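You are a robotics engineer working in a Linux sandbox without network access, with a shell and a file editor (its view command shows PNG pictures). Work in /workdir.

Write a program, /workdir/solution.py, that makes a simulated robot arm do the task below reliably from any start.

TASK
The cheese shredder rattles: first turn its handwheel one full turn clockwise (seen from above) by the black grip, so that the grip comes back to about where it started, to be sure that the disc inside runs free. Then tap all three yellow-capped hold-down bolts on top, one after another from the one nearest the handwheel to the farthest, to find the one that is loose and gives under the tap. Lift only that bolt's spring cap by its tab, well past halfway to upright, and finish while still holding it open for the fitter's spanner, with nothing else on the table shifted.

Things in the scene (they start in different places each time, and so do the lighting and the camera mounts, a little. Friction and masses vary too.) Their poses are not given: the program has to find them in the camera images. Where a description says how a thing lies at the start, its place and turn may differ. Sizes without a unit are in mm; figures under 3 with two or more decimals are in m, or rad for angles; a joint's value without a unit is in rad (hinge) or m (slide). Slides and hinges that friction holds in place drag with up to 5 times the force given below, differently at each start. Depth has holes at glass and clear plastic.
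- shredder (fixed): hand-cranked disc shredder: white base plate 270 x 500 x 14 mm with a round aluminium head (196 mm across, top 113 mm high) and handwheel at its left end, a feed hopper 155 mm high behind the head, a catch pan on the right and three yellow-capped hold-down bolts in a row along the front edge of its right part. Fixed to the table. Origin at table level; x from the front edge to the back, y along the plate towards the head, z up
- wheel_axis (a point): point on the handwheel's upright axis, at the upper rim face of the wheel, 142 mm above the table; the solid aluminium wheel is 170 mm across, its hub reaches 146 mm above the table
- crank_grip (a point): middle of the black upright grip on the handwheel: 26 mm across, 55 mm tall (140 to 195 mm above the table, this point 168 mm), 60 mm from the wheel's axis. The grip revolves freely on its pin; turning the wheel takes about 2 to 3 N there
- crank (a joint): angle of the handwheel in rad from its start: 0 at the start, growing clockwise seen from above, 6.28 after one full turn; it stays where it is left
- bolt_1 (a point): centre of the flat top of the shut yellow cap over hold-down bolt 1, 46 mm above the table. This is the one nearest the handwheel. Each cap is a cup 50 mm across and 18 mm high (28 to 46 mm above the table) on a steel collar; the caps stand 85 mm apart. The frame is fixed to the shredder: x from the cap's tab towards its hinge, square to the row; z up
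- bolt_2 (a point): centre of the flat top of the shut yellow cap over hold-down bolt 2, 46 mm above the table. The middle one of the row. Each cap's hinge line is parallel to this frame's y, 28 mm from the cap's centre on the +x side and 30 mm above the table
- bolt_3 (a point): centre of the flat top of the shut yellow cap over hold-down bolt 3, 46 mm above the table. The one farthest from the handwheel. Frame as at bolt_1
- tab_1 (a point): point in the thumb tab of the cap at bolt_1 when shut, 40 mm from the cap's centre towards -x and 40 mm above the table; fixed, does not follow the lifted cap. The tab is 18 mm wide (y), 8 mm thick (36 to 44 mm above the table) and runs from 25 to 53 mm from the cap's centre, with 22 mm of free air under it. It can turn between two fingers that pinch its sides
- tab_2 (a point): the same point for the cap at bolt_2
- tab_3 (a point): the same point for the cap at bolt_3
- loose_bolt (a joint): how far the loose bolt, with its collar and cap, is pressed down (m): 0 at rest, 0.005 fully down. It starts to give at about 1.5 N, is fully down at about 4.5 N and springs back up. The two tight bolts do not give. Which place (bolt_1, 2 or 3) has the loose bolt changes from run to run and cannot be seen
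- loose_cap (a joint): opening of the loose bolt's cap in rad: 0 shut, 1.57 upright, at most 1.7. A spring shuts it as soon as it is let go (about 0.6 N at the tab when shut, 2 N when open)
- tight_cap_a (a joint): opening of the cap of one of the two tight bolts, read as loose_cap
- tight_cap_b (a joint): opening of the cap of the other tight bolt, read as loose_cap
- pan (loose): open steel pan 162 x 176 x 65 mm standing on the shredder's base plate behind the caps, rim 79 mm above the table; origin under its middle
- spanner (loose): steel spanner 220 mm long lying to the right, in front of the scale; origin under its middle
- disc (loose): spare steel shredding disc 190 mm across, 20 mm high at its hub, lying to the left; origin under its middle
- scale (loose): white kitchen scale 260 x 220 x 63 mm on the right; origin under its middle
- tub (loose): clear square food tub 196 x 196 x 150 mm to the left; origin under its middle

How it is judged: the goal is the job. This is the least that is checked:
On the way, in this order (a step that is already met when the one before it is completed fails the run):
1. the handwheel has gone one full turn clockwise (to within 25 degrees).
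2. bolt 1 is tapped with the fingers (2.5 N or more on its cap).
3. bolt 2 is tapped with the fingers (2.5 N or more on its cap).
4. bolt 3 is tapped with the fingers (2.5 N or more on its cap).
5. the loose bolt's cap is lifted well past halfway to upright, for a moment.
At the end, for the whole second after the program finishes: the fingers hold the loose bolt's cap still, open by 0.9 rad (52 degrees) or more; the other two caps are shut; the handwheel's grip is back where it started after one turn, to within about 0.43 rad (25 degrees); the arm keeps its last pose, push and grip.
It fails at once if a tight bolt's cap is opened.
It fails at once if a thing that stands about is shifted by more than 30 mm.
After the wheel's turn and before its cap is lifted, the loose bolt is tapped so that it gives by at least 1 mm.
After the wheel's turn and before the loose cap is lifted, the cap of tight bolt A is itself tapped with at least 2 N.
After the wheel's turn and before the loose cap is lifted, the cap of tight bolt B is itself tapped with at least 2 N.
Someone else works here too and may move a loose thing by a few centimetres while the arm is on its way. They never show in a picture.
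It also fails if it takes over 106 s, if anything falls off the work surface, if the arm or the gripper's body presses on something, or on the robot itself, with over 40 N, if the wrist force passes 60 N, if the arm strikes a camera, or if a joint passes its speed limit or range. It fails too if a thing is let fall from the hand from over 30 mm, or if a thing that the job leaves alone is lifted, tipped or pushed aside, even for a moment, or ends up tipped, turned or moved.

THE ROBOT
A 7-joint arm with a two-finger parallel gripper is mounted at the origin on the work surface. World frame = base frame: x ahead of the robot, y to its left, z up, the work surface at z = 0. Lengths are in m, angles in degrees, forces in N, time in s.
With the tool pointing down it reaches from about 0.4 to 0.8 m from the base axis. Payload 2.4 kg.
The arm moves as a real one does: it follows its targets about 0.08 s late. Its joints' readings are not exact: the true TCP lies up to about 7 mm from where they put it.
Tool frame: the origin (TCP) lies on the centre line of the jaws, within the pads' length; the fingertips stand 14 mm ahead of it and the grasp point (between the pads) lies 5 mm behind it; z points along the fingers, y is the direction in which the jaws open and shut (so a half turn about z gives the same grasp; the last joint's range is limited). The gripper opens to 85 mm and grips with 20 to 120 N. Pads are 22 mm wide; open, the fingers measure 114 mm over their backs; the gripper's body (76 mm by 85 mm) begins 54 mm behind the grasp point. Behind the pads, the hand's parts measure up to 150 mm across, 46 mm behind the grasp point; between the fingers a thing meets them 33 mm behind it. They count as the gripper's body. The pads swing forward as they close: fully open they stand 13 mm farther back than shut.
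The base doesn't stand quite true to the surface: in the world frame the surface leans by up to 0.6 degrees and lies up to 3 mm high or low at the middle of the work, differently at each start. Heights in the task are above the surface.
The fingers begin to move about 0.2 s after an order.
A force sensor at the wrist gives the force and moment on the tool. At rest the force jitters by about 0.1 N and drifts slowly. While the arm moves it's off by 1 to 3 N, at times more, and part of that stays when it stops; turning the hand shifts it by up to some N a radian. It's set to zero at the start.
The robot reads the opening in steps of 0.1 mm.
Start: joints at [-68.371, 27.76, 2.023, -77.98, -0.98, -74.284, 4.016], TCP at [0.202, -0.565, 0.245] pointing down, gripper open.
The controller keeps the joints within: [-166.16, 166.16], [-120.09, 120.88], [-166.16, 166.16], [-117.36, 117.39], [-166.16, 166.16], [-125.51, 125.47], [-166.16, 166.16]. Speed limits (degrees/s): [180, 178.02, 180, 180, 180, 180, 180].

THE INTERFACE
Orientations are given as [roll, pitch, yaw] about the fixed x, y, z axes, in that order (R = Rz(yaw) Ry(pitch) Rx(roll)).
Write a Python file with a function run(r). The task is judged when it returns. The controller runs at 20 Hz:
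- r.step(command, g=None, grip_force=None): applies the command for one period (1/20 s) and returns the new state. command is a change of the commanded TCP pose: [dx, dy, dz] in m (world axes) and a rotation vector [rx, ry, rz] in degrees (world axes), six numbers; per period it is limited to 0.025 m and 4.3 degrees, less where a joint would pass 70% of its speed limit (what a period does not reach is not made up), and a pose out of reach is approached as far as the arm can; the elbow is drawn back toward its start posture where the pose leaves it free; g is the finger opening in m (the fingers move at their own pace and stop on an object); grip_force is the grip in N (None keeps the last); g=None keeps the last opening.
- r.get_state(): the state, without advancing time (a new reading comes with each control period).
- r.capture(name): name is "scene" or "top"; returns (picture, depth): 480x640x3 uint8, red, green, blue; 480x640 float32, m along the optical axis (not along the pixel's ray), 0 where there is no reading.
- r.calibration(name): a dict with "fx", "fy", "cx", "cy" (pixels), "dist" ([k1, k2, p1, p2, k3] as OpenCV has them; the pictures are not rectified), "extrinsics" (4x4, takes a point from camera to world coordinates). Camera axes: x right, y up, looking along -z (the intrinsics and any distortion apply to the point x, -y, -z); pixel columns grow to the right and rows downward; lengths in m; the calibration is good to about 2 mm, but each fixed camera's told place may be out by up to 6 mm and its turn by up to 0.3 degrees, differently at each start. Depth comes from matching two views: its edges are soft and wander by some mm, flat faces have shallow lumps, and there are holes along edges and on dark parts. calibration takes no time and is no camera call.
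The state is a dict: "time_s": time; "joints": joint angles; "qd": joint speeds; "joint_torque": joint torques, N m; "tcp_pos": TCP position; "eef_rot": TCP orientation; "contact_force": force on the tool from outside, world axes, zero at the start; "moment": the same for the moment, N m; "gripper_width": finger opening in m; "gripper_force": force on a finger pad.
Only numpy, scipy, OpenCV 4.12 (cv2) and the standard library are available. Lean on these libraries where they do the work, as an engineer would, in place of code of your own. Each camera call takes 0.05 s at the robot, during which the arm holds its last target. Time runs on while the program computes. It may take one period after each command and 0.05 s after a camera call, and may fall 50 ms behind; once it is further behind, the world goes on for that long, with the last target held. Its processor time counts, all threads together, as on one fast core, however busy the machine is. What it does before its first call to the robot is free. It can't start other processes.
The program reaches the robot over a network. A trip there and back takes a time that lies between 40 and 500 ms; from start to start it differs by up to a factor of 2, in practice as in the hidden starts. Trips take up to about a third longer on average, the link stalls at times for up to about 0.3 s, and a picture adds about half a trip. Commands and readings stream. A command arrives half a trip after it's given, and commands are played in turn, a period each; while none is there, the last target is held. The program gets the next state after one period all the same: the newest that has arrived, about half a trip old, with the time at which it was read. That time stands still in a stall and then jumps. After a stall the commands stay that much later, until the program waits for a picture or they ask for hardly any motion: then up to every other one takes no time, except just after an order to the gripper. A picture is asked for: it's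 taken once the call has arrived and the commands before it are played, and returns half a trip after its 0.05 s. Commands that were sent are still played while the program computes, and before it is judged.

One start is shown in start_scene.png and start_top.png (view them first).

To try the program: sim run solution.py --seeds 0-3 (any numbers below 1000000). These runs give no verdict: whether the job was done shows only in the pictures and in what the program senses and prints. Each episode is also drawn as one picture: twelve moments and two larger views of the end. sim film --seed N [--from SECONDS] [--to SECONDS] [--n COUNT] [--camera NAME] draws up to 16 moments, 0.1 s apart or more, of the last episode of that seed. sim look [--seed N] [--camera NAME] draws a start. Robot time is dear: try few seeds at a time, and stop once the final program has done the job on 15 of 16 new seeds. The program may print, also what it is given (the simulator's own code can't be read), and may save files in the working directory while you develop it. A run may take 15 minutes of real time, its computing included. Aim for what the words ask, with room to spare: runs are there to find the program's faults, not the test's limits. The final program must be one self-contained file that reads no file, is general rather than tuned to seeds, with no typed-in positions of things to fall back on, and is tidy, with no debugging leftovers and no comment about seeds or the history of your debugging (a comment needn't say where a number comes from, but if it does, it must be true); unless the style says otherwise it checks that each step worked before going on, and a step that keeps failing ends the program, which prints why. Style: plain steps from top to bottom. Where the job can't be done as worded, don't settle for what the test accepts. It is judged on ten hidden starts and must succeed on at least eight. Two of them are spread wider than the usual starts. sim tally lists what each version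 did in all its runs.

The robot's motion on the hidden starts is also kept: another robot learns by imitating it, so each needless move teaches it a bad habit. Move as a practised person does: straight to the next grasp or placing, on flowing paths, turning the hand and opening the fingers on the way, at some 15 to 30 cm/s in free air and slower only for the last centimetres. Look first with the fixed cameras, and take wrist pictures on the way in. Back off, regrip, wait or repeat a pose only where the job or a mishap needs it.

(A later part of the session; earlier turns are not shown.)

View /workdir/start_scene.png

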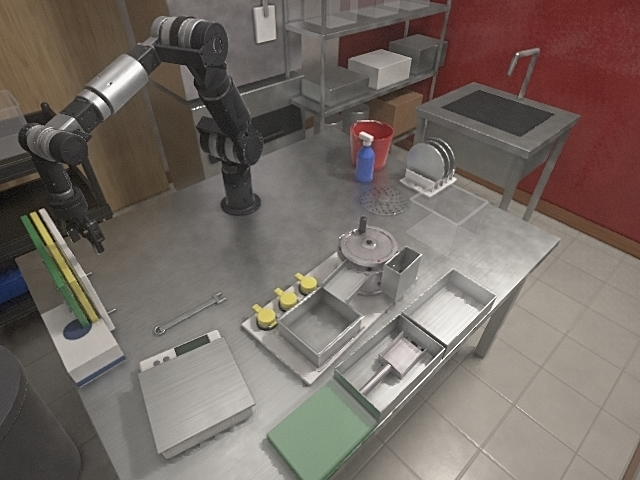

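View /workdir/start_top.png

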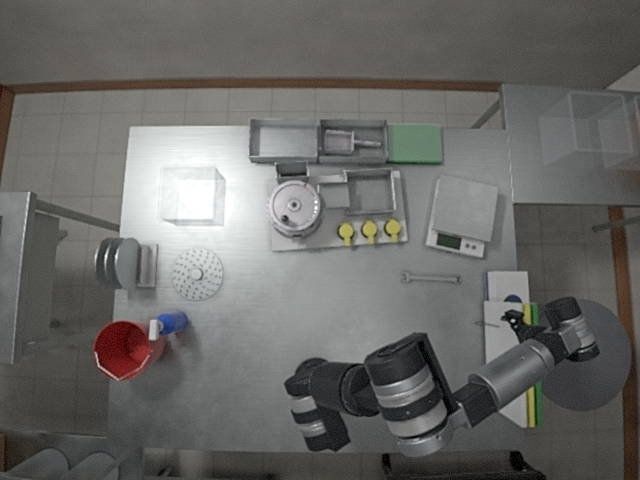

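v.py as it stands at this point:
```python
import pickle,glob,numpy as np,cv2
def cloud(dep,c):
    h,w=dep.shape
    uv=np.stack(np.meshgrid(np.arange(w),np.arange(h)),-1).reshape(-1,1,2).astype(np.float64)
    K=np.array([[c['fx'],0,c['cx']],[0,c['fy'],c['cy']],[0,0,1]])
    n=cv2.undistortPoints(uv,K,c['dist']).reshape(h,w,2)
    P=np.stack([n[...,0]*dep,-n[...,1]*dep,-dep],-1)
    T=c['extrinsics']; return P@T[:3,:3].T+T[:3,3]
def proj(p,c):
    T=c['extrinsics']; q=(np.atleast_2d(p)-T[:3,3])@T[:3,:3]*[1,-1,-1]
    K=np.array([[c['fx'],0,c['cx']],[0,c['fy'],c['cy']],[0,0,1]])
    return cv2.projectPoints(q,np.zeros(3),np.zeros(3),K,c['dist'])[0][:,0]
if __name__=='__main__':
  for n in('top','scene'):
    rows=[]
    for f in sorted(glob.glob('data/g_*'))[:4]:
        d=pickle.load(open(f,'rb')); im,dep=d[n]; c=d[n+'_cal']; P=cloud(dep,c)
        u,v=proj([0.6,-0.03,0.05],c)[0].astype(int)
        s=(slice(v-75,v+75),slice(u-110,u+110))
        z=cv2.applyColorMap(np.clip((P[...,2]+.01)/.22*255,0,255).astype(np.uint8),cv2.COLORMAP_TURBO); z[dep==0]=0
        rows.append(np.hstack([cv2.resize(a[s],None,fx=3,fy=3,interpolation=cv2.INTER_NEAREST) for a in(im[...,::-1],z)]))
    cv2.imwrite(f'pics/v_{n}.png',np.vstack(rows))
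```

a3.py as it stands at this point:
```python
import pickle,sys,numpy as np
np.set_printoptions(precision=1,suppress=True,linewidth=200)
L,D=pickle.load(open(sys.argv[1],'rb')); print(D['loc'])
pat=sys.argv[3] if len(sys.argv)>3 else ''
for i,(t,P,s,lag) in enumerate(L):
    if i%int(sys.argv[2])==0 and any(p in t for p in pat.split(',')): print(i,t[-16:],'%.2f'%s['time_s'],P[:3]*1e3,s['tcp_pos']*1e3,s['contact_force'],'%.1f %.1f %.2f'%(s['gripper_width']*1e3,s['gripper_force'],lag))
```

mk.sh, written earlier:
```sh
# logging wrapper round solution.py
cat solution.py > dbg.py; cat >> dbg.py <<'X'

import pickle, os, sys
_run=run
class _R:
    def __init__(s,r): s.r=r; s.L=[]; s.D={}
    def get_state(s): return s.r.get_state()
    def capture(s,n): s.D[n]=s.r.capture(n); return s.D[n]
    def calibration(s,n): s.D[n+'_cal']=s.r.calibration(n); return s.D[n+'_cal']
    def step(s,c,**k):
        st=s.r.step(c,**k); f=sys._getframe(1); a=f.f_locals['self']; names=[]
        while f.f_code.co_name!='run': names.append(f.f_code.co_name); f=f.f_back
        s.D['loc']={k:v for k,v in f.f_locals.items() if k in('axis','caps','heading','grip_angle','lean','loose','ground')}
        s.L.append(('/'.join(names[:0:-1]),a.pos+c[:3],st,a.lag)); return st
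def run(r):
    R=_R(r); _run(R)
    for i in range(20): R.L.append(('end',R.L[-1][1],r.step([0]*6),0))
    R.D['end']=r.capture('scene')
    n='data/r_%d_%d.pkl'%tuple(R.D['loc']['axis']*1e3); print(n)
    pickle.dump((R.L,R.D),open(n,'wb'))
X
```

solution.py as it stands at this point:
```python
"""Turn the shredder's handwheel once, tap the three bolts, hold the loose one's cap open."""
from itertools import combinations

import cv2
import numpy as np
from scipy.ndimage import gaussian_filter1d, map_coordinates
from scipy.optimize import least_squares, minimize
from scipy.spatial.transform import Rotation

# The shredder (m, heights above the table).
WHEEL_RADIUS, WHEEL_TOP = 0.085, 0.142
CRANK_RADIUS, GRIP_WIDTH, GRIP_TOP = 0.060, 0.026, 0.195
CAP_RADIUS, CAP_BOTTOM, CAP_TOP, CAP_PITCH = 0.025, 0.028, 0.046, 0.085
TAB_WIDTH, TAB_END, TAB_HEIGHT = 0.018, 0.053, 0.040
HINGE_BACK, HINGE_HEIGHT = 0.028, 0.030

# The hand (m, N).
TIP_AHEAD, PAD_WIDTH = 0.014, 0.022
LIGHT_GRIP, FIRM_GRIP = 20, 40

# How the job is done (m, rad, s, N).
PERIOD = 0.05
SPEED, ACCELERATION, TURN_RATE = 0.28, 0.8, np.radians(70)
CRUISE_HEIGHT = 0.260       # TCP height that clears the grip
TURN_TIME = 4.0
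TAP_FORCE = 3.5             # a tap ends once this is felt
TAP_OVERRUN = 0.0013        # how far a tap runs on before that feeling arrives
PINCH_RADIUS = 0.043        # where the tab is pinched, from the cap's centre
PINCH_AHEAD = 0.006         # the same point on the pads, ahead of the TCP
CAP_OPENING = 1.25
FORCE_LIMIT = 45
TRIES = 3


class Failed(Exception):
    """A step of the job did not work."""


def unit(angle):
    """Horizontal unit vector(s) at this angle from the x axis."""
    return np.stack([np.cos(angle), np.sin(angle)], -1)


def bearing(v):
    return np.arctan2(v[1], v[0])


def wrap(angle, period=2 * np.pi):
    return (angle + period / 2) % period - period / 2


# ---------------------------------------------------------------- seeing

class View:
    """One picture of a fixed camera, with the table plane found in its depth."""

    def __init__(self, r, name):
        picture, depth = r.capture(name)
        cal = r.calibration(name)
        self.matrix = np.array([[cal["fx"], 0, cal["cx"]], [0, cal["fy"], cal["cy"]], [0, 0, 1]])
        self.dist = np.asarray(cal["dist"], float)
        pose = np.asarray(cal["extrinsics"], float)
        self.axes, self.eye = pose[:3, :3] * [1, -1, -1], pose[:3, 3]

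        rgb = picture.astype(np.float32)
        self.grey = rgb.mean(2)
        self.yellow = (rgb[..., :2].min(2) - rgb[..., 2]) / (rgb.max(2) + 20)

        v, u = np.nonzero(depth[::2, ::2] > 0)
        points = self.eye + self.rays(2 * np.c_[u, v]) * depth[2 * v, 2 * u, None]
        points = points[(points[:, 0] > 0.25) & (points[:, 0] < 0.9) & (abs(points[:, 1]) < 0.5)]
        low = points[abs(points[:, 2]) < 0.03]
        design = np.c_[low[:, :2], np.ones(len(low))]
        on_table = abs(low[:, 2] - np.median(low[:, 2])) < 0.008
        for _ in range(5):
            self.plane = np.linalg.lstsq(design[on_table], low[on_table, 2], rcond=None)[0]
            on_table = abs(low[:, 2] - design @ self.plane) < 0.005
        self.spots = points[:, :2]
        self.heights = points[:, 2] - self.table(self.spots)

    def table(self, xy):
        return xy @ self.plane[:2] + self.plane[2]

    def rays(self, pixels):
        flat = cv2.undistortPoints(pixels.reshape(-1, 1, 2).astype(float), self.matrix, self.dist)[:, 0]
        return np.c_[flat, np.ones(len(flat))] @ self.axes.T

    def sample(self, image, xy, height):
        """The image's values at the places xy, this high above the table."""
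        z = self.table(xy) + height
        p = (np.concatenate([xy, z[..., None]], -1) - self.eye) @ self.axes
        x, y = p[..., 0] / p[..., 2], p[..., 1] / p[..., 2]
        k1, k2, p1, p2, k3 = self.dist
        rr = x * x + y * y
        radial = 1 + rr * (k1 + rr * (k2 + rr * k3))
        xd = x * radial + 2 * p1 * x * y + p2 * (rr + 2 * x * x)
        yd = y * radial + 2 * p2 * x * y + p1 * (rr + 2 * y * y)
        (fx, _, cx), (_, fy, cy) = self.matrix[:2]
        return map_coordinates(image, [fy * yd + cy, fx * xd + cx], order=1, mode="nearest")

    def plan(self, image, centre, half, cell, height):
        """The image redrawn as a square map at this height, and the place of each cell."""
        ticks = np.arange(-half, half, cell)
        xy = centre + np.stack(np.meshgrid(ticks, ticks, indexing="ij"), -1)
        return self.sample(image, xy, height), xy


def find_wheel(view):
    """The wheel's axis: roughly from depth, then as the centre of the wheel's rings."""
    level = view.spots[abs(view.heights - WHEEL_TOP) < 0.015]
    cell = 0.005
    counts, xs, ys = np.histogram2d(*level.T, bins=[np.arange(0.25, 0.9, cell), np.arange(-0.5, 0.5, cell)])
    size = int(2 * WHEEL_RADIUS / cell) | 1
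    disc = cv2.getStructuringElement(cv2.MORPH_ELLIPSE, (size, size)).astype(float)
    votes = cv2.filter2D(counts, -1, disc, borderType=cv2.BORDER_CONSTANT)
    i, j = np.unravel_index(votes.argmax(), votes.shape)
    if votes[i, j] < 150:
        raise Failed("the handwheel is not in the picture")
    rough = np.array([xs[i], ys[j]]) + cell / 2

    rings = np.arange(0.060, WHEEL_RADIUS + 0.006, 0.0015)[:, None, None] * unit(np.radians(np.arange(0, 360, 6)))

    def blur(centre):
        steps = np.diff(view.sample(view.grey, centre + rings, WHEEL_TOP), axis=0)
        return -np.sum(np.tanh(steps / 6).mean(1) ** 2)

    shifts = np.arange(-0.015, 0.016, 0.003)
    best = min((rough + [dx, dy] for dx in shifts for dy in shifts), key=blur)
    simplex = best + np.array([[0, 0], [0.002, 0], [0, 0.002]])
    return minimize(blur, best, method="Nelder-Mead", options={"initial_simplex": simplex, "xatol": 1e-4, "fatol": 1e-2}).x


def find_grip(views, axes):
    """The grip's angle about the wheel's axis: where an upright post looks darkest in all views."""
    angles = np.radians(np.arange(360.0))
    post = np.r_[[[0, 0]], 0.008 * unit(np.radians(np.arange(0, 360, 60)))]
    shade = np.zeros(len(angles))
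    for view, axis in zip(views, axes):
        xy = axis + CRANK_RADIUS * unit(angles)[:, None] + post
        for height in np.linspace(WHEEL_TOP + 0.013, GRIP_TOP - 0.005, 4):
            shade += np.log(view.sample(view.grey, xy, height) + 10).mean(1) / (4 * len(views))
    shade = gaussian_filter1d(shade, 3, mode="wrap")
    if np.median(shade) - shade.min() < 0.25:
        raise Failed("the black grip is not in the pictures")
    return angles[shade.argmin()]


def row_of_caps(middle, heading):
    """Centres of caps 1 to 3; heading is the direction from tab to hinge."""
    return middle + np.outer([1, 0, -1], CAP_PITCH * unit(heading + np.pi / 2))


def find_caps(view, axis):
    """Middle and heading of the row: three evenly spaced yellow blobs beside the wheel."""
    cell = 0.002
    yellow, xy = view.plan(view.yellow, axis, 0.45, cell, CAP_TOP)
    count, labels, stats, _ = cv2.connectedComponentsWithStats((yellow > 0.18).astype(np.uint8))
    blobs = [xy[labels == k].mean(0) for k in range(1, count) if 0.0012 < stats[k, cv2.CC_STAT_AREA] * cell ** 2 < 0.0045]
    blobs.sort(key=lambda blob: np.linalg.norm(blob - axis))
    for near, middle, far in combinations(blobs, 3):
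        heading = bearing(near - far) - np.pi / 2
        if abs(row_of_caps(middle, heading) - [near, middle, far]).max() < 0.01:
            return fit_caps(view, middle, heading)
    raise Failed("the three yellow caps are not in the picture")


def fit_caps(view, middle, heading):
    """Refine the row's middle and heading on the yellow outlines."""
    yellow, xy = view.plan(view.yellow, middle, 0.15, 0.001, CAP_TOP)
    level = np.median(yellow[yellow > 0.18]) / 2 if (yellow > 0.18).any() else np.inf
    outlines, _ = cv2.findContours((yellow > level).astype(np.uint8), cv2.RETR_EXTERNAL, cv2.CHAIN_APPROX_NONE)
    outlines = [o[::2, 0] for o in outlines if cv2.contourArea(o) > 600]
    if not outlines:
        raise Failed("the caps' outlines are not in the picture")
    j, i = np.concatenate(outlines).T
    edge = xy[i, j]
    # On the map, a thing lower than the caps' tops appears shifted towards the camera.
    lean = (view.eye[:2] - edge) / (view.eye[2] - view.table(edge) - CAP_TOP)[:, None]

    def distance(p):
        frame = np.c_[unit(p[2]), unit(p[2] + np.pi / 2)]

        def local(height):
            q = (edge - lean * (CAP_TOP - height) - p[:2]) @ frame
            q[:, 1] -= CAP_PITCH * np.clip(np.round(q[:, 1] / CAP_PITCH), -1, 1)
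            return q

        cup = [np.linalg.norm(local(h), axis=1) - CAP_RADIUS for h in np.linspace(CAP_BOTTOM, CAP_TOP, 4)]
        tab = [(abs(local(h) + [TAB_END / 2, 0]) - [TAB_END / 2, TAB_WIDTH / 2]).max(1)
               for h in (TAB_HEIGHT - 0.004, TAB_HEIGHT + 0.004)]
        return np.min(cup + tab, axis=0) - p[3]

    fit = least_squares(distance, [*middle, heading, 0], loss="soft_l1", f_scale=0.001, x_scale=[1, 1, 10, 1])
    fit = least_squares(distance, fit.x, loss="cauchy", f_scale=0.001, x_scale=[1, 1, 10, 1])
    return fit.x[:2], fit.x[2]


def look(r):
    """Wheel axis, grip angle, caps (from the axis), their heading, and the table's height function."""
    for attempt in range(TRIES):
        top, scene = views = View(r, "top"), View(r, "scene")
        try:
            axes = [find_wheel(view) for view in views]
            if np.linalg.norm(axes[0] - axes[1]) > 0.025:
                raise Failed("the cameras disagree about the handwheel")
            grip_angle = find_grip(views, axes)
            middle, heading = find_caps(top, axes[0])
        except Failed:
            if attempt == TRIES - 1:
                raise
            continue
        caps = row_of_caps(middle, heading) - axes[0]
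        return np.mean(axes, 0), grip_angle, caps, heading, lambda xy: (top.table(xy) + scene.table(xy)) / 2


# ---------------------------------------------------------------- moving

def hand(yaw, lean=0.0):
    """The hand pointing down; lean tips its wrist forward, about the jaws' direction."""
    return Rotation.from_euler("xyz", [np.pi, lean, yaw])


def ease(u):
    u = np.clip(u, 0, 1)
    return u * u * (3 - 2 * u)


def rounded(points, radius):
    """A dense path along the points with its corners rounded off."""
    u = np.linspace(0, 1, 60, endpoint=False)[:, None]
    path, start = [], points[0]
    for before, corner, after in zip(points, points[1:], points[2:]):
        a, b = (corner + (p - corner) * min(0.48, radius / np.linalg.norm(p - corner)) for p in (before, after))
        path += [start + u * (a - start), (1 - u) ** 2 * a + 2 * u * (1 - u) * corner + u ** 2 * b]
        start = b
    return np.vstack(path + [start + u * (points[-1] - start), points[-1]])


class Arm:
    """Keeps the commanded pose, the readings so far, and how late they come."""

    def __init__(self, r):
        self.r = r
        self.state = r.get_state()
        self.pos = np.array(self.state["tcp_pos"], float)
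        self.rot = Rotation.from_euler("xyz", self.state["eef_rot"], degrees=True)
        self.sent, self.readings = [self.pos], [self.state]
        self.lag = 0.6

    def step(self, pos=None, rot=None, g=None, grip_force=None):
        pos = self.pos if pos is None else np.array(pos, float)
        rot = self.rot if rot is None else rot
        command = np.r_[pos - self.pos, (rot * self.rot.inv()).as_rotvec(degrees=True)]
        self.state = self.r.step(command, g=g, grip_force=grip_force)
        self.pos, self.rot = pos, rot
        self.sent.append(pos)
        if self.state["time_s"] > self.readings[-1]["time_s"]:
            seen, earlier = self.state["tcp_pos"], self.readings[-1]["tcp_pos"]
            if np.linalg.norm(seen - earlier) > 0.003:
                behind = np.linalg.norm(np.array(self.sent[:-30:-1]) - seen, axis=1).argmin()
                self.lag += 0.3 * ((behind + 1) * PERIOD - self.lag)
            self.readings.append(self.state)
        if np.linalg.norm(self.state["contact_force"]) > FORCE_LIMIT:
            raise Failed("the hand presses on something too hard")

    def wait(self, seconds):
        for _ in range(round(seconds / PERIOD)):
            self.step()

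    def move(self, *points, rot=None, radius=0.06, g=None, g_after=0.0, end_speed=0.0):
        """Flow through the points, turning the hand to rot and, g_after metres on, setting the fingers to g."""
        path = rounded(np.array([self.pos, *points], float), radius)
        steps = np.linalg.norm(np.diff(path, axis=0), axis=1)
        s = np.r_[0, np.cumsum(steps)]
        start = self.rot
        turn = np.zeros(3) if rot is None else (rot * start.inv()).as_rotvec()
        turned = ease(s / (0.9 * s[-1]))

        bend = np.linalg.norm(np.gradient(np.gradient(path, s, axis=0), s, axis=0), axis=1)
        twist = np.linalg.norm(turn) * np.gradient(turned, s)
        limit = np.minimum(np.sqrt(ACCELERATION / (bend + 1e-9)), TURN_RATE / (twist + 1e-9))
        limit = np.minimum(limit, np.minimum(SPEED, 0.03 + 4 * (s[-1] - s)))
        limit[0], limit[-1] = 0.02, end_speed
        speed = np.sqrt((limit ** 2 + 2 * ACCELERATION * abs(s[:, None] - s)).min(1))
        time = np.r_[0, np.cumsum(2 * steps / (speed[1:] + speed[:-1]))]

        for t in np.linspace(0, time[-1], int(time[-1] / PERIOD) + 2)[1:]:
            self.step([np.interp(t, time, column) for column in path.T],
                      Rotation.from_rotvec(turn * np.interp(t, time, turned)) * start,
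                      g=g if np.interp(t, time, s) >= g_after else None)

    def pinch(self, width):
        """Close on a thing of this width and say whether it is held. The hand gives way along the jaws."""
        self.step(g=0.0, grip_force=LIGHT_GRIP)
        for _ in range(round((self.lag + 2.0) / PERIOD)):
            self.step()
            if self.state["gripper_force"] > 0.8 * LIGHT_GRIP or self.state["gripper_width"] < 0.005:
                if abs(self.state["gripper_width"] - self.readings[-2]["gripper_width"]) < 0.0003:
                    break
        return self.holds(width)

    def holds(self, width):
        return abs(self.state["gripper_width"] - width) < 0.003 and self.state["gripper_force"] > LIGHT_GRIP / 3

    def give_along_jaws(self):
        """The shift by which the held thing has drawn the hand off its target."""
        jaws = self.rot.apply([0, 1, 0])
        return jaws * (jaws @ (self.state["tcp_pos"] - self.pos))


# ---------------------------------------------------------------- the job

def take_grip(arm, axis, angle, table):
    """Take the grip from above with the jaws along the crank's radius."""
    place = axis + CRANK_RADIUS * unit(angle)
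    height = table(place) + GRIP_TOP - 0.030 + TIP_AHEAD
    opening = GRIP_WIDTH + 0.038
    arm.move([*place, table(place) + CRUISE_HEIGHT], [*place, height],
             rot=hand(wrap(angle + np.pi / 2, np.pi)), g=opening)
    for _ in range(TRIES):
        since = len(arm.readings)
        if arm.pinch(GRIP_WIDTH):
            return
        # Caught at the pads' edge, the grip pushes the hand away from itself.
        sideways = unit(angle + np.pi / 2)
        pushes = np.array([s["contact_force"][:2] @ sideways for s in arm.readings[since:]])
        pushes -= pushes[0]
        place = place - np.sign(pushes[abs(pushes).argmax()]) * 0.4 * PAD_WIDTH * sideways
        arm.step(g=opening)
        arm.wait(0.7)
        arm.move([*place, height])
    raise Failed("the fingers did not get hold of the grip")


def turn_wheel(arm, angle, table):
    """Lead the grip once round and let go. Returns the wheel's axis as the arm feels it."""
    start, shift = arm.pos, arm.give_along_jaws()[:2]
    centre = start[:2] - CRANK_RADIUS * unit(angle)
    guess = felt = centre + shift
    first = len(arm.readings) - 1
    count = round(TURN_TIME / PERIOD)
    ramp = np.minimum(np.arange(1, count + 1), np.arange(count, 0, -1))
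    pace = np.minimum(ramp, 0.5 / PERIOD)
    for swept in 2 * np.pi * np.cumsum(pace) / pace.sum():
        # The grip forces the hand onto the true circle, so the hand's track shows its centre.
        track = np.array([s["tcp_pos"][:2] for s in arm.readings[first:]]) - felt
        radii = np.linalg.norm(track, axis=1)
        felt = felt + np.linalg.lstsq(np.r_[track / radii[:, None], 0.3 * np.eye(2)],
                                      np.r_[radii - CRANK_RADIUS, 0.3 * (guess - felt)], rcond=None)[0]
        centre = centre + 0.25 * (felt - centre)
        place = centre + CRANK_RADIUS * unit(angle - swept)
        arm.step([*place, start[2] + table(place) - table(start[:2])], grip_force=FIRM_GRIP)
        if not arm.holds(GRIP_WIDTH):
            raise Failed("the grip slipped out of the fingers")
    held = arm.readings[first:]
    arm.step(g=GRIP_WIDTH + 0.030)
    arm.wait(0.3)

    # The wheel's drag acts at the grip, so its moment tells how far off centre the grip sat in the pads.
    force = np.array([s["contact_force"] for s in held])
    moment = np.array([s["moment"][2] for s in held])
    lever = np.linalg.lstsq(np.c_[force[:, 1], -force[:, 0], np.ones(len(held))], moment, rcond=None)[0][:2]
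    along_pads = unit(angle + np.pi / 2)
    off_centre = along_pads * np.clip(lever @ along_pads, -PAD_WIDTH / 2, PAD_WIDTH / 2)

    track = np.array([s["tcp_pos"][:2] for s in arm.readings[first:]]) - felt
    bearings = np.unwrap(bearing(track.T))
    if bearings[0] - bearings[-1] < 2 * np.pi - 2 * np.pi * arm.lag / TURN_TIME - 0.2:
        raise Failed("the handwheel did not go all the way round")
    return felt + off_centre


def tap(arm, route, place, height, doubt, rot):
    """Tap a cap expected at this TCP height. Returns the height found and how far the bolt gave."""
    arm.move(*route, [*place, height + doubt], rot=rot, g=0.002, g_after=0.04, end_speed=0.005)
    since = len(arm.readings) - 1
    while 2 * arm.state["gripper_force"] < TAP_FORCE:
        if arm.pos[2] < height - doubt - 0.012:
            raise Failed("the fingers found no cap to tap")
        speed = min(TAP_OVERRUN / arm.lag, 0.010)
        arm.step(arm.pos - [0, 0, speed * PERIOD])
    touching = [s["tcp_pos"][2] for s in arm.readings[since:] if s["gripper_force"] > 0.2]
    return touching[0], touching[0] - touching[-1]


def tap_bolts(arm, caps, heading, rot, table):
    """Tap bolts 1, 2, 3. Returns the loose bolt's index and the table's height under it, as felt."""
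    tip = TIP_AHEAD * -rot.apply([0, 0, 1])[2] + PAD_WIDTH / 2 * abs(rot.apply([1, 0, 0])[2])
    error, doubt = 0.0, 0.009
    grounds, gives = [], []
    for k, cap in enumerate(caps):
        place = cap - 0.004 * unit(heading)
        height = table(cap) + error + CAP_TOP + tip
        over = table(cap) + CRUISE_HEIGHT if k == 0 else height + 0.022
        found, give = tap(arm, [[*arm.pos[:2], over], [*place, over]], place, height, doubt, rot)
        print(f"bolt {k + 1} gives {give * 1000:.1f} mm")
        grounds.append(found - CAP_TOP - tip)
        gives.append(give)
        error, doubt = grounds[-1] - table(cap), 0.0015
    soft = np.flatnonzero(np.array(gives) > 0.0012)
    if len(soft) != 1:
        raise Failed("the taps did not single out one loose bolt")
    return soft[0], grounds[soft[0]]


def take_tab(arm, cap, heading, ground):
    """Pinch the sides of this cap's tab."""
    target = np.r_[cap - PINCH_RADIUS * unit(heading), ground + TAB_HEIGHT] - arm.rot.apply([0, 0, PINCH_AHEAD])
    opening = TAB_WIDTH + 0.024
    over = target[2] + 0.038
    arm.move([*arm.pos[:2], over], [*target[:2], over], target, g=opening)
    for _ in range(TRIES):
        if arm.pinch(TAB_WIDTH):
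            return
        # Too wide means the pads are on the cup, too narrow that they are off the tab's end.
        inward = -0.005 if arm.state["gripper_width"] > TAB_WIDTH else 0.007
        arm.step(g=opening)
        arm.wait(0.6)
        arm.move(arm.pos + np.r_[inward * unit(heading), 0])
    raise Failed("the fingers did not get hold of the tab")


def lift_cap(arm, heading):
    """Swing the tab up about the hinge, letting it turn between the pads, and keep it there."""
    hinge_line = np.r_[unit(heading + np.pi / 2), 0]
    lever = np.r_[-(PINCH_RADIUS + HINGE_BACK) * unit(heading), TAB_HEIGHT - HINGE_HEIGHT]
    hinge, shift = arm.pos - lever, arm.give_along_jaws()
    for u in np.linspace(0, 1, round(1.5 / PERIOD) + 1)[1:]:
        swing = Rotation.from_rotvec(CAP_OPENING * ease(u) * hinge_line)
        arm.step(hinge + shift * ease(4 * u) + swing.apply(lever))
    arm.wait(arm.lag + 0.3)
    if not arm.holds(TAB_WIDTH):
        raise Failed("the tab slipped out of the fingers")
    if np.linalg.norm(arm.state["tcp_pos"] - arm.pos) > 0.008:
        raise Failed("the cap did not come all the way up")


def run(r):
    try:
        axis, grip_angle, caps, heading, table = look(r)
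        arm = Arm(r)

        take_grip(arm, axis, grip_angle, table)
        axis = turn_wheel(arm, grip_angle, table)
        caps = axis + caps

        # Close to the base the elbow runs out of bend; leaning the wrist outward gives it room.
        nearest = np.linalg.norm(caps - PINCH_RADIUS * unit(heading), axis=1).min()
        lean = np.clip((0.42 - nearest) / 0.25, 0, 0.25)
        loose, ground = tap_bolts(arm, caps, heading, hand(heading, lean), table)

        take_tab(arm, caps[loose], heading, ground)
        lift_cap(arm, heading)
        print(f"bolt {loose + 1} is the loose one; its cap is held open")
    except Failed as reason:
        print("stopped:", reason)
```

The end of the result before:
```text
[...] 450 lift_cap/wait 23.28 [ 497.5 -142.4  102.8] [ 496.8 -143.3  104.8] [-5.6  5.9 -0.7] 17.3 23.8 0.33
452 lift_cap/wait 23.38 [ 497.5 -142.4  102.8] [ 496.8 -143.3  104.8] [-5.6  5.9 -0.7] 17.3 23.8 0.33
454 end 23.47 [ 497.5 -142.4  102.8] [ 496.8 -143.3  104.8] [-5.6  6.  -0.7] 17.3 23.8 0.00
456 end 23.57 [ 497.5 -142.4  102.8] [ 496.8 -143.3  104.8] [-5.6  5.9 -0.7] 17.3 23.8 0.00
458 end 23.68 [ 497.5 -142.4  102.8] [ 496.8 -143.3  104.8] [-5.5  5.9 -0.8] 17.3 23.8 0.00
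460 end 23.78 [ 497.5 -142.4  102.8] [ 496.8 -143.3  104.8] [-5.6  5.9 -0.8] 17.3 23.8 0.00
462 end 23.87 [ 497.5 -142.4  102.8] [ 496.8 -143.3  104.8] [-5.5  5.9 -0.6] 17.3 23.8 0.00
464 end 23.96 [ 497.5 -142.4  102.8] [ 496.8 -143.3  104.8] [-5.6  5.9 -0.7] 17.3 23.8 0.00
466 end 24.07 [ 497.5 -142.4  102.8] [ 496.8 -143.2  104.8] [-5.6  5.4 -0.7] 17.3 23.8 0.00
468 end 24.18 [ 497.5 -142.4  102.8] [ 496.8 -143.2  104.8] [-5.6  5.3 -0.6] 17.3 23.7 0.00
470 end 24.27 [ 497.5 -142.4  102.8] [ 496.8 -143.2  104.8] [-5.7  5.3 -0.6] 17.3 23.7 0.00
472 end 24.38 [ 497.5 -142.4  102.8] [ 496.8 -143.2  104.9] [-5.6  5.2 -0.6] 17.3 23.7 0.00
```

```bash
cd /workdir; python3 - <<'E'
s=open('solution.py').read()
a=s.index('    track = np.array([s["tcp_pos"][:2] for s in arm.readings[first:]]) - felt\n    bearings'); b=s.index('def take_tab')
s=s[:a]+'''    return felt + off_centre


def check_turn(arm, axis):
    """The hand must have gone round once while it held the grip firmly."""
    track = np.array([s["tcp_pos"][:2] for s in arm.readings
                      if s["gripper_force"] > LIGHT_GRIP / 3 and abs(s["gripper_width"] - GRIP_WIDTH) < 0.003])
    bearings = np.unwrap(bearing((track - axis).T))
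    turned = np.degrees(bearings[0] - bearings[-1])
    print(f"handwheel turned by {turned:.0f} degrees")
    if abs(turned - 360) > 25:
        raise Failed("the handwheel did not make one full turn")


def touch_height(rot):
    """TCP height above the table at which the fingertips of a hand so turned touch a cap."""
    return CAP_TOP + abs(rot.as_matrix()[2]) @ [PAD_WIDTH / 2, 0, TIP_AHEAD]


def hover(arm, place, height, via_height, rot=None):
    """Bring the shut fingers over to a place, arriving slowly at this height."""
    arm.move([*arm.pos[:2], via_height], [*place, via_height], [*place, height],
             rot=rot, g=0.002, g_after=0.04, end_speed=0.005)


def tap(arm):
    """Sink until the cap pushes back. Returns the TCP height at first touch and how far the bolt gave."""
    since, floor = len(arm.readings) - 1, arm.pos[2] - 2 * HEIGHT_DOUBT - 0.010
    while 2 * arm.state["gripper_force"] < TAP_FORCE:
        if arm.pos[2] < floor:
            raise Failed("the fingers found no cap to tap")
        speed = min(TAP_OVERRUN / arm.lag, 0.010)
        arm.step(arm.pos - [0, 0, speed * PERIOD])
    touching = [s["tcp_pos"][2] for s in arm.readings[since:] if s["gripper_force"] > 0.2]
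    return touching[0], touching[0] - touching[-1]


def tap_bolts(arm, places, table):
    """From above bolt 1, tap all three. Returns the loose one's index and the table's felt height under it."""
    tops, gives = [], []
    for k, place in enumerate(places):
        if k > 0:
            expected = tops[-1] + table(place) - table(places[k - 1])
            hover(arm, place, expected + 0.0015, expected + 0.022)
        top, give = tap(arm)
        print(f"bolt {k + 1} gives {give * 1000:.1f} mm")
        tops.append(top)
        gives.append(give)
    soft = np.flatnonzero(np.array(gives) > 0.0012)
    if len(soft) != 1:
        raise Failed("the taps did not single out one loose bolt")
    return soft[0], tops[soft[0]] - touch_height(arm.rot)


'''+s[b:]
s=s.replace('''        lean = np.clip((0.42 - nearest) / 0.25, 0, 0.25)
        loose, ground = tap_bolts(arm, caps, heading, hand(heading, lean), table)
''','''        lean = np.clip((0.42 - nearest) / 0.25, 0, 0.25)
        rot = hand(heading, lean)
        places = caps - 0.004 * unit(heading)       # a little forward, away from the pan
        ground = table(caps[0])
        hover(arm, places[0], ground + touch_height(rot) + HEIGHT_DOUBT, ground + CRUISE_HEIGHT, rot)
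        check_turn(arm, axis)

        loose, ground = tap_bolts(arm, places, table)
''')
s=s.replace("PINCH_RADIUS = 0.043 ","HEIGHT_DOUBT = 0.009        # of the caps' height, before the first is touched\nPINCH_RADIUS = 0.043 ")
s=s.replace("    return felt + off_centre","XX").replace("PAD_WIDTH / 2)\n\nXX","PAD_WIDTH / 2)\n    return felt + off_centre")
assert 'XX' not in s
open('solution.py','w').write(s)
E
cat > rep.py <<'E'
import pickle,sys,glob,os
from solution import *
from v import proj
np.set_printoptions(precision=1,suppress=True,linewidth=200)
class R:
    def __init__(s,d): s.d=d
    def capture(s,n): return s.d[n]
    def calibration(s,n): return s.d['top_cal' if n=='top' else 'scene_cal']
lim=np.array([166.16,120.09,166.16,117.36,166.16,125.47,166.16]); tiles=[]
for f in sorted(glob.glob('data/r_*'),key=os.path.getmtime)[-int(sys.argv[1]):]:
    L,D=pickle.load(open(f,'rb')); r=R(D); c=D['loc']
    ax,g,caps,h,table=look(r); sv=View(r,'scene'); ev=View(r,'end'); a2=find_wheel(sv)
    back=np.degrees(wrap(find_grip([ev],[a2])-find_grip([sv],[a2])))
    pk=lambda k:max([np.linalg.norm(s['contact_force']) for t,P,s,l in L if k in t]+[0])
    J=np.array([s['joints'] for t,P,s,l in L]); k=c.get('loose',0)
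    # cap angle: best overlap of the modelled cap with yellow in the end picture
    m,hh=fit_caps(sv,(a2+caps[1]),h); cc=a2+caps[k]; gz=sv.table(cc)
    X,Y,Z=np.meshgrid(np.arange(-53,26,2),np.arange(-25,26,2),np.arange(28,47,3)); 
    ok=(np.hypot(X,Y)<=25)|((abs(Y)<=9)&(X<0)&(X>-30)&(Z>=36)&(Z<=44)); B=np.c_[X[ok]-28,Y[ok],Z[ok]-30]/1e3
    def sil(a,cc):
        W=Rotation.from_euler('z',h).apply(Rotation.from_euler('y',a).apply(B)+[.028,0,.03])+[*cc,gz]
        uv=(proj(W,D['scene_cal'])*2+.5).round().astype(int); M=np.zeros((960,1280),np.uint8); M[uv[:,1],uv[:,0]]=1
        return cv2.morphologyEx(M,cv2.MORPH_CLOSE,np.ones((3,3)))>0
    Yl=cv2.resize(ev.yellow,None,fx=2,fy=2)-.2; As=np.arange(0,1.7,.05)
    ang=As[np.argmax([np.clip(Yl[sil(a,cc)],-.1,.1).sum() for a in As])]
    print(f[5:],'h%.0f lean%.0f'%(np.degrees(h),np.degrees(c.get('lean',0))),'err',np.r_[c['axis']-ax,c.get('ground',np.nan)-table(c['caps'][k])]*1e3,'lag %.2f'%np.median([l for *_,l in L]),
      'F',np.array([pk(x) for x in('take_grip','turn','tap_b','take_tab/p','lift')]).round(),'jm %.0f'%(lim-abs(J)).min(),'back %.0f cap %.2f w %.1f'%(back,ang,L[-1][2]['gripper_width']*1e3))
    u,v=proj([*cc,.07],D['scene_cal'])[0].astype(int); tiles.append(cv2.resize(D['end'][0][v-45:v+35,u-45:u+35,::-1],(320,320),interpolation=cv2.INTER_CUBIC))
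while len(tiles)%4: tiles.append(tiles[0]*0)
cv2.imwrite('pics/end.png',np.vstack([np.hstack(tiles[i:i+4]) for i in range(0,len(tiles),4)]))
E
sh mk.sh; sim run dbg.py --seeds 4-9 | grep -v drawn; python3 rep.py 8
```

View /workdir/pics/end.png

```text
seed 4: ran (29.17 s, 0.21 s of it while the program computed)
  peaks (forces smoothed over 0.04 s; joint_speed as a share of its limit): {'wrist_N': 19.47, 'joint_speed': 0.27}
  printed:
    handwheel turned by 352 degrees
    bolt 1 gives 0.2 mm
    bolt 2 gives 3.4 mm
    bolt 3 gives 0.2 mm
    bolt 2 is the loose one; its cap is held open
    data/r_600_147.pkl
seed 5: ran (29.09 s, 0.2 s of it while the program computed)
  peaks (forces smoothed over 0.04 s; joint_speed as a share of its limit): {'wrist_N': 12.66, 'joint_speed': 0.49}
  printed:
    handwheel turned by 361 degrees
    bolt 1 gives 3.3 mm
    bolt 2 gives 0.1 mm
    bolt 3 gives 0.1 mm
    bolt 1 is the loose one; its cap is held open
    data/r_551_301.pkl
seed 6: ran (28.72 s, 0.14 s of it while the program computed)
  peaks (forces smoothed over 0.04 s; joint_speed as a share of its limit): {'wrist_N': 28.11, 'joint_speed': 0.21}
  printed:
    handwheel turned by 351 degrees
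    bolt 1 gives 0.2 mm
    bolt 2 gives 3.5 mm
    bolt 3 gives 0.1 mm
    bolt 2 is the loose one; its cap is held open
    data/r_576_118.pkl
seed 7: ran (29.44 s, 0.2 s of it while the program computed)
  peaks (forces smoothed over 0.04 s; joint_speed as a share of its limit): {'wrist_N': 24.21, 'joint_speed': 0.2}
  printed:
    handwheel turned by 357 degrees
    bolt 1 gives 3.4 mm
    bolt 2 gives 0.0 mm
    bolt 3 gives 0.1 mm
    bolt 1 is the loose one; its cap is held open
    data/r_583_128.pkl
seed 8: ran (7.87 s, 0.13 s of it while the program computed)
  peaks (forces smoothed over 0.04 s; joint_speed as a share of its limit): {'wrist_N': 44.18, 'joint_speed': 0.17}
  printed:
    stopped: the hand presses on something too hard
    data/r_568_153.pkl
seed 9: ran (26.32 s, 0.12 s of it while the program computed)
  peaks (forces smoothed over 0.04 s; joint_speed as a share of its limit): {'wrist_N': 17.9, 'joint_speed': 0.21}
  printed:
    handwheel turned by 358 degrees
    bolt 1 gives 0.2 mm
    bolt 2 gives 0.2 mm
    bolt 3 gives 3.4 mm
    bolt 3 is the loose one; its cap is held open
    data/r_543_56.pkl
6 run
r_549_37.pkl h6 lean0 err [-3.4  7.3 -0.1] lag 0.35 F [16. 21. 10.  9. 10.] jm 5 back 2 cap 1.05 w 17.3
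r_564_127.pkl h-1 lean0 err [-4.8  0.9 -4.6] lag 0.44 F [17. 18. 13.  8. 10.] jm 4 back 9 cap 0.95 w 17.3
r_551_301.pkl h4 lean0 err [-2.8  7.8 -3.7] lag 0.35 F [ 9. 10. 13.  6.  7.] jm 4 back 4 cap 1.15 w 17.4
r_576_118.pkl h0 lean0 err [ 0.4  9.9 -3.8] lag 0.45 F [27. 25. 15.  3. 10.] jm 7 back 9 cap 1.30 w 17.3
r_600_147.pkl h-10 lean0 err [ 7.1  6.2 -3.7] lag 0.45 F [23. 18. 14.  8. 10.] jm 2 back 5 cap 1.20 w 17.3
r_583_128.pkl h8 lean0 err [-1.1  8.1 -3.8] lag 0.41 F [30. 22. 13.  6.  7.] jm 8 back 4 cap 1.10 w 17.4
r_568_153.pkl h2 lean0 err [ 0.  0. nan] lag 0.41 F [47.  0.  0.  0.  0.] jm 15 back 9 cap 0.20 w 25.3
r_543_56.pkl h6 lean0 err [-2.1  1.7 -1.5] lag 0.35 F [19. 17. 15.  4.  9.] jm 8 back 2 cap 1.15 w 17.3
```

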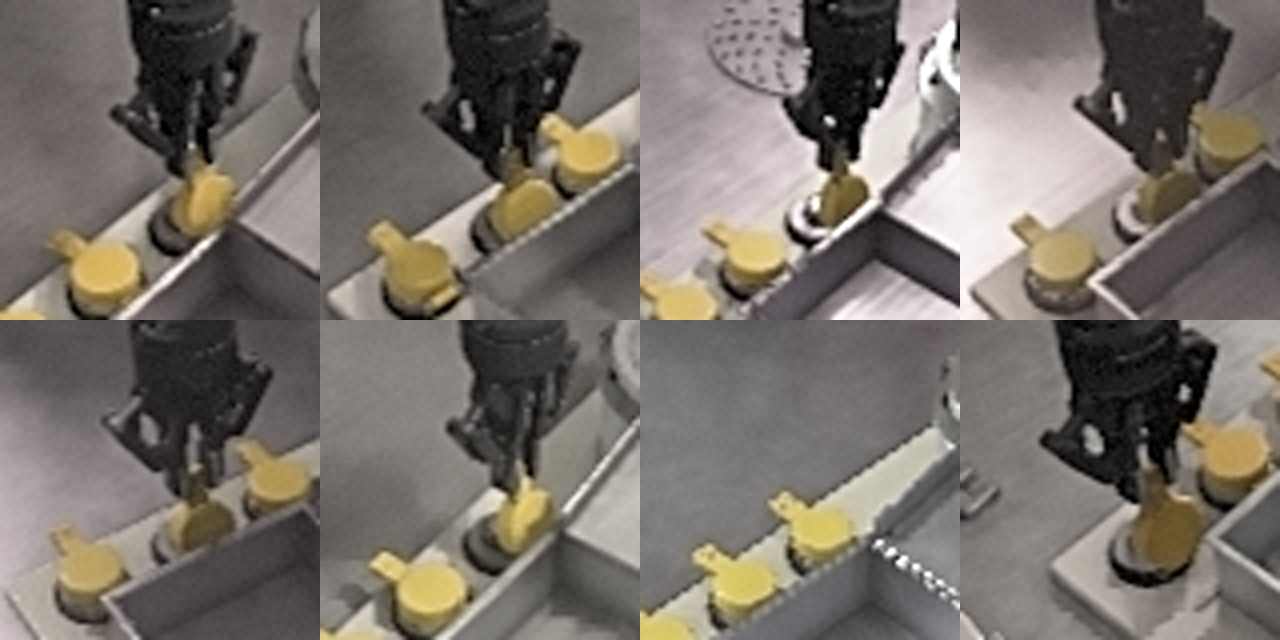

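```bash
cd /workdir; python3 a3.py data/r_568_153.pkl 1 | tail -42|head -26; python3 a3.py data/r_576_118.pkl 2 pinch,turn | head -70; cat > a4.py <<'E'
import pickle,glob,os
from solution import *
np.set_printoptions(precision=1,suppress=True,linewidth=200)
class R:
    def __init__(s,d): s.d=d
    def capture(s,n): return s.d[n]
    def calibration(s,n): return s.d[n+'_cal']
for f in sorted(glob.glob('data/r_*'),key=os.path.getmtime):
    L,D=pickle.load(open(f,'rb')); r=R(D); c=D['loc']
    if 'loose' not in c: continue
    a,b=View(r,'top'),View(r,'scene'); cp=c['caps'][c['loose']]
    J=np.array([s['joints'] for t,P,s,l in L]); i=J[:,3].argmin()
    tb=[(P,s) for t,P,s,l in L if t=='take_tab/pinch'][-1]; h=c['heading']
    print(f[5:],'top',np.r_[c['axis']-find_wheel(a),c['ground']-a.table(cp)]*1e3,'scene',np.r_[c['axis']-find_wheel(b),c['ground']-b.table(cp)]*1e3,'g%.0f'%np.degrees(c['grip_angle']),'taby %.1f'%((tb[1]['tcp_pos']-tb[0])[:2]@unit(h+np.pi/2)*1e3),'j4',L[i][0][-14:],J[i,3].round(1),L[i][1]*1e3,abs(J[:,6]).max().round())
E
python3 a4.py
```

```text
68 take_grip/move 4.00 [613.3 114.5 187.5] [607.5 105.8 243.6] [2.  2.1 0.4] 64.0 0.0 0.48
69 take_grip/move 4.05 [613.3 114.5 184.2] [610.1 110.1 237.5] [2.2 2.3 0.8] 64.0 0.0 0.47
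70 take_grip/move 4.10 [613.3 114.5 181.4] [612.2 112.8 230.7] [1.9 1.7 0.1] 64.0 0.0 0.47
71 take_grip/move 4.14 [613.3 114.5 179.2] [613.6 113.9 224.4] [2.2 1.4 0.6] 64.0 0.0 0.46
72 take_grip/move 4.20 [613.3 114.5 177.3] [614.  114.1 214.3] [ 1.5  1.  -0.2] 64.0 0.0 0.47
73 take_grip/move 4.23 [613.3 114.5 176.4] [613.7 113.6 208.6] [ 1.3  1.  -0.6] 64.0 0.0 0.47
74 take_grip/pinch 4.31 [613.3 114.5 176.4] [613.1 112.6 197.9] [ 2.1  0.5 -0.4] 64.0 0.0 0.48
75 take_grip/pinch 4.34 [613.3 114.5 176.4] [613.1 112.5 194.2] [ 1.9  1.3 -1. ] 64.0 0.0 0.47
76 take_grip/pinch 4.41 [613.3 114.5 176.4] [613.3 112.9 188.4] [1.8 1.  0.1] 64.0 0.0 0.48
77 take_grip/pinch 4.45 [613.3 114.5 176.4] [613.4 113.1 185.6] [ 2.3  0.8 -0. ] 64.0 0.0 0.47
78 take_grip/pinch 4.49 [613.3 114.5 176.4] [613.5 113.4 183.2] [ 1.9  0.6 -0. ] 64.0 0.0 0.47
79 take_grip/pinch 4.54 [613.3 114.5 176.4] [613.6 113.7 180.8] [ 2.   1.2 -0.1] 64.0 0.0 0.47
80 take_grip/pinch 4.59 [613.3 114.5 176.4] [613.5 113.9 178.8] [1.9 1.2 0.4] 64.0 0.0 0.47
81 take_grip/pinch 4.64 [613.3 114.5 176.4] [613.4 114.  177.3] [ 2.1  1.  -0.1] 64.0 0.0 0.47
82 take_grip/pinch 4.71 [613.3 114.5 176.4] [612.9 114.1 176.2] [ 2.   1.1 -0. ] 64.0 0.0 0.47
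83 take_grip/pinch 4.75 [613.3 114.5 176.4] [612.5 114.1 175.8] [ 2.   1.1 -0.3] 64.0 0.0 0.47
84 take_grip/pinch 4.80 [613.3 114.5 176.4] [612.3 114.2 175.8] [ 1.9  1.1 -0.2] 64.0 0.0 0.47
85 take_grip/pinch 4.84 [613.3 114.5 176.4] [612.5 114.3 176. ] [ 2.1  1.3 -0. ] 59.4 0.0 0.47
86 take_grip/pinch 4.91 [613.3 114.5 176.4] [612.8 114.4 176.3] [2.2 1.  0.1] 49.6 0.0 0.47
87 take_grip/pinch 4.95 [613.3 114.5 176.4] [611.7 116.6 176.8] [-9.9 12.6 17.5] 43.5 7.5 0.47
88 take_grip/pinch 5.00 [613.3 114.5 176.4] [610.3 120.2 177.3] [-17.2  15.9  23.8] 36.1 12.0 0.47
89 take_grip/pinch 5.05 [613.3 114.5 176.4] [608.6 123.4 177.8] [-23.7  21.2  33.9] 28.7 16.4 0.58
90 end 5.09 [613.3 114.5 176.4] [608.  125.5 178.2] [-16.3  16.7  24.6] 25.3 21.8 0.00
91 end 5.15 [613.3 114.5 176.4] [608.1 125.5 178.2] [-17.   18.7  21.4] 25.3 21.8 0.00
92 end 5.19 [613.3 114.5 176.4] [608.1 125.5 178.2] [-16.8  18.4  21.4] 25.3 21.8 0.00
93 end 5.25 [613.3 114.5 176.4] [608.1 125.5 178.2] [-16.7  18.6  20.4] 25.3 21.7 0.00
{'axis': array([0.6, 0.1]), 'grip_angle': np.float64(5.288347633542818), 'caps': array([[ 0.5, -0.1],
       [ 0.5, -0.1],
       [ 0.5, -0.2]]), 'heading': np.float64(0.005695834360865019), 'lean': np.float64(0.0), 'ground': np.float64(0.001025960979019254), 'loose': np.int64(1)}
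70 take_grip/pinch 4.07 [608.4  58.5 183.2] [608.5  56.9 202.3] [-1.8 -1.1 -0.4] 64.0 0.0 0.44
72 take_grip/pinch 4.17 [608.4  58.5 183.2] [608.7  57.1 193.3] [-1.2 -0.3 -0.2] 64.0 0.0 0.45
74 take_grip/pinch 4.28 [608.4  58.5 183.2] [608.8  57.5 187.9] [-1.2 -0.4  0.1] 64.0 0.0 0.45
76 take_grip/pinch 4.36 [608.4  58.5 183.2] [608.7  57.7 184.8] [-1.2 -0.3  0.1] 64.0 0.0 0.45
78 take_grip/pinch 4.47 [608.4  58.5 183.2] [607.9  57.9 183.1] [-1.3 -0.8 -0.1] 64.0 0.0 0.45
80 take_grip/pinch 4.58 [608.4  58.5 183.2] [607.7  58.  183.1] [-1.3 -0.9 -0. ] 59.4 0.0 0.45
82 take_grip/pinch 4.67 [608.4  58.5 183.2] [608.1  58.1 183.5] [-1.4 -0.8  0.2] 44.6 0.0 0.45
84 take_grip/pinch 4.78 [608.4  58.5 183.2] [607.2  64.2 184.3] [-13.1  16.5  16.7] 29.7 10.4 0.45
86 take_grip/pinch 4.88 [608.4  58.5 183.2] [606.4  66.4 184.7] [-11.4  14.1  12.8] 25.1 23.4 0.57
88 turn_wheel 4.97 [605.2  60.4 183.2] [606.4  66.4 184.7] [-10.7  13.5  12.2] 25.1 23.3 0.57
90 turn_wheel 5.08 [601.   60.2 183.2] [606.4  66.4 184.7] [-10.7  13.5  12.3] 25.1 23.3 0.57
92 turn_wheel 5.17 [595.1  58.6 183.3] [606.4  66.4 184.7] [-10.5  13.5  12.3] 25.1 23.3 0.57
94 turn_wheel 5.28 [587.2  56.6 183.3] [606.3  66.5 184.8] [-9.8 11.  13.5] 24.3 44.1 0.57
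96 turn_wheel 5.38 [577.1  55.1 183.4] [606.   66.6 184.8] [-0.6  9.3  9.4] 24.3 43.6 0.57
98 turn_wheel 5.47 [566.4  55.3 183.4] [604.1  65.9 184.9] [6.6 7.7 5.5] 24.3 43.2 0.57
100 turn_wheel 5.58 [556.1  57.5 183.5] [598.1  63.2 184.9] [6.9 7.  6. ] 24.3 43.2 0.57
102 turn_wheel 5.67 [547.1  62.  183.6] [590.1  60.8 185. ] [7.8 7.2 5.6] 24.3 43.2 0.53
104 turn_wheel 5.77 [539.3  68.3 183.6] [580.9  59.4 185.1] [7.7 6.9 4.6] 24.3 43.1 0.52
106 turn_wheel 5.88 [532.4  76.  183.7] [569.5  59.6 185.2] [9.9 6.5 2.1] 24.3 42.9 0.51
108 turn_wheel 5.97 [526.4  84.6 183.7] [559.6  61.7 185.3] [10.6  5.   0.9] 24.3 42.8 0.49
110 turn_wheel 6.05 [521.7  94.2 183.7] [553.   64.1 185.4] [10.5  1.8  0.8] 24.3 42.8 0.48
112 turn_wheel 6.17 [518.5 104.3 183.7] [543.   69.8 185.5] [ 9.  -3.3  1.4] 24.3 43.0 0.48
114 turn_wheel 6.28 [517.  114.9 183.8] [535.7  75.7 185.5] [ 7.  -6.6  3.8] 24.3 43.2 0.46
116 turn_wheel 6.38 [517.3 125.6 183.8] [529.1  83.1 185.6] [ 4.  -9.   5.1] 24.3 43.4 0.46
118 turn_wheel 6.47 [519.5 136.  183.7] [523.8  91.5 185.6] [ -0.6 -11.4   8.1] 24.3 43.7 0.48
120 turn_wheel 6.57 [523.4 145.9 183.7] [520.2 100.1 185.6] [ -4.5 -13.1  11.3] 24.3 44.0 0.49
122 turn_wheel 6.65 [529.  154.9 183.7] [517.9 108.7 185.6] [ -5.8 -12.   12. ] 24.3 44.1 0.49
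124 turn_wheel 6.78 [536.  162.9 183.7] [517.  122.3 185.6] [ -8.8 -10.4  13.8] 24.3 44.2 0.48
126 turn_wheel 6.88 [544.4 169.4 183.6] [518.5 132.9 185.6] [-12.7  -8.8  16.1] 24.3 44.4 0.49
128 turn_wheel 6.97 [553.7 174.4 183.6] [521.5 142.3 185.5] [-15.8  -6.   18.4] 24.3 44.6 0.50
130 turn_wheel 7.06 [563.8 177.6 183.5] [526.5 151.8 185.5] [-15.8  -3.5  18.1] 24.3 44.6 0.50
132 turn_wheel 7.17 [574.3 179.  183.4] [534.6 161.9 185.5] [-14.   -2.3  16.1] 24.3 44.4 0.48
134 turn_wheel 7.28 [584.9 178.6 183.4] [544.  169.6 185.4] [-13.1  -1.1  15.1] 24.3 44.3 0.47
136 turn_wheel 7.37 [595.2 176.3 183.3] [552.9 174.4 185.3] [-12.6  -0.2  14.9] 24.3 44.2 0.46
138 turn_wheel 7.47 [605.  172.2 183.3] [564.1 178.  185.2] [-10.9  -1.5  13.1] 24.3 44.1 0.45
140 turn_wheel 7.58 [613.9 166.4 183.2] [574.5 179.4 185.1] [-11.6  -2.   13.2] 24.3 44.1 0.45
142 turn_wheel 7.67 [621.6 159.2 183.2] [584.1 179.  185. ] [-11.2  -0.8  13.1] 24.3 44.1 0.45
144 turn_wheel 7.78 [628.  150.7 183.1] [595.1 176.6 184.9] [-11.6  -0.3  13.4] 24.3 44.1 0.45
146 turn_wheel 7.87 [632.8 141.3 183.1] [603.8 173.  184.8] [-12.1   0.3  13.7] 24.3 44.1 0.45
148 turn_wheel 7.97 [635.8 131.1 183.1] [613.1 167.2 184.7] [-12.5   0.9  13.3] 24.3 44.1 0.45
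150 turn_wheel 8.07 [637.  120.6 183.1] [620.4 160.7 184.6] [-13.    1.5  13.5] 24.3 44.2 0.45
152 turn_wheel 8.18 [636.3 110.  183.1] [626.4 153.3 184.6] [-12.4   3.7  13.6] 24.3 44.1 0.45
154 turn_wheel 8.26 [633.7  99.7 183.1] [630.6 146.  184.5] [-10.9   5.6  11.8] 24.3 44.0 0.48
156 turn_wheel 8.38 [629.4  90.  183.1] [634.5 135.4 184.5] [-7.1  8.1  9.7] 24.3 43.8 0.49
158 turn_wheel 8.47 [623.8  81.6 183.1] [636.4 125.8 184.5] [-6.6  9.5 11.8] 24.3 43.9 0.49
160 turn_wheel 8.57 [618.4  75.8 183.1] [636.6 116.5 184.5] [-3.5 10.1 10.7] 24.3 43.8 0.50
162 turn_wheel 8.68 [614.   72.  183.2] [635.  105.5 184.5] [1.5 9.  7.8] 24.3 43.5 0.50
164 turn_wheel 8.77 [610.9  69.8 183.2] [631.8  96.1 184.6] [4.4 7.9 6.1] 24.3 43.3 0.50
166 turn_wheel 8.88 [609.6  68.9 183.2] [626.4  86.2 184.6] [6.4 5.8 3.9] 24.3 43.1 0.50
168 turn_wheel/wait 8.97 [609.6  68.9 183.2] [621.4  79.7 184.7] [7.2 4.7 2.7] 24.3 43.0 0.50
170 turn_wheel/wait 9.07 [609.6  68.9 183.2] [617.3  75.6 184.7] [7.8 3.5 2.2] 24.3 43.0 0.50
172 turn_wheel/wait 9.18 [609.6  68.9 183.2] [614.7  73.3 184.7] [7.6 2.9 2. ] 24.3 43.0 0.50
454 take_tab/pinch 23.27 [ 450.7 -141.4   47. ] [ 451.6 -141.2   61.2] [-0.8  0.1 -0.5] 42.0 0.0 0.45
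456 take_tab/pinch 23.38 [ 450.7 -141.4   47. ] [ 450.9 -141.6   53.3] [-1.5  0.1 -0.1] 42.0 0.0 0.45
458 take_tab/pinch 23.48 [ 450.7 -141.4   47. ] [ 450.6 -142.    48.7] [-1.   0.   0.2] 42.0 0.0 0.45
460 take_tab/pinch 23.57 [ 450.7 -141.4   47. ] [ 450.5 -142.    47. ] [-1.1 -0.   0.1] 42.0 0.0 0.45
462 take_tab/pinch 23.68 [ 450.7 -141.4   47. ] [ 450.6 -141.9   47. ] [-1.2 -0.2  0.4] 42.0 0.0 0.45
464 take_tab/pinch 23.77 [ 450.7 -141.4   47. ] [ 450.6 -141.8   47. ] [-1.1 -0.1  0.2] 30.0 0.0 0.45
466 take_tab/pinch 23.88 [ 450.7 -141.4   47. ] [ 450.6 -142.    47. ] [-1.4 -1.8  1.3] 17.4 24.6 0.45
r_549_37.pkl top [-1.5  6.7  1.3] scene [-5.3  7.8 -1.5] g242 taby 0.6 j4 take_tab/pinch -112.0 [ 439.8 -148.9   42.3] 44.0
r_564_127.pkl top [-6.3  1.6 -7.9] scene [-3.2  0.2 -1.4] g203 taby 0.4 j4 lift_cap -113.6 [ 432.4 -129.4   45.9] 92.0
r_551_301.pkl top [-1.1  4.3 -3.1] scene [-4.5 11.3 -4.3] g206 taby 0.0 j4 take_grip/move -113.6 [390.3 -40.1 257. ] 104.0
r_576_118.pkl top [ 3.3  7.2 -1. ] scene [-2.5 12.6 -6.6] g303 taby -0.8 j4 take_tab/pinch -110.3 [ 450.7 -141.4   47. ] 24.0
r_600_147.pkl top [ 6.1  6.  -4.2] scene [ 8.2  6.4 -3.2] g237 taby -1.7 j4 lift_cap -115.3 [430.1 -84.3  57.4] 59.0
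r_583_128.pkl top [ 1.3  8.  -3. ] scene [-3.5  8.2 -4.7] g125 taby -1.8 j4 take_tab/pinch -109.3 [477.8 -59.   46. ] 28.0
r_543_56.pkl top [-5.6  2.1 -3.6] scene [1.4 1.3 0.6] g157 taby -1.0 j4 take_grip/move -109.7 [414.5 -91.1 256.2] 63.0
```

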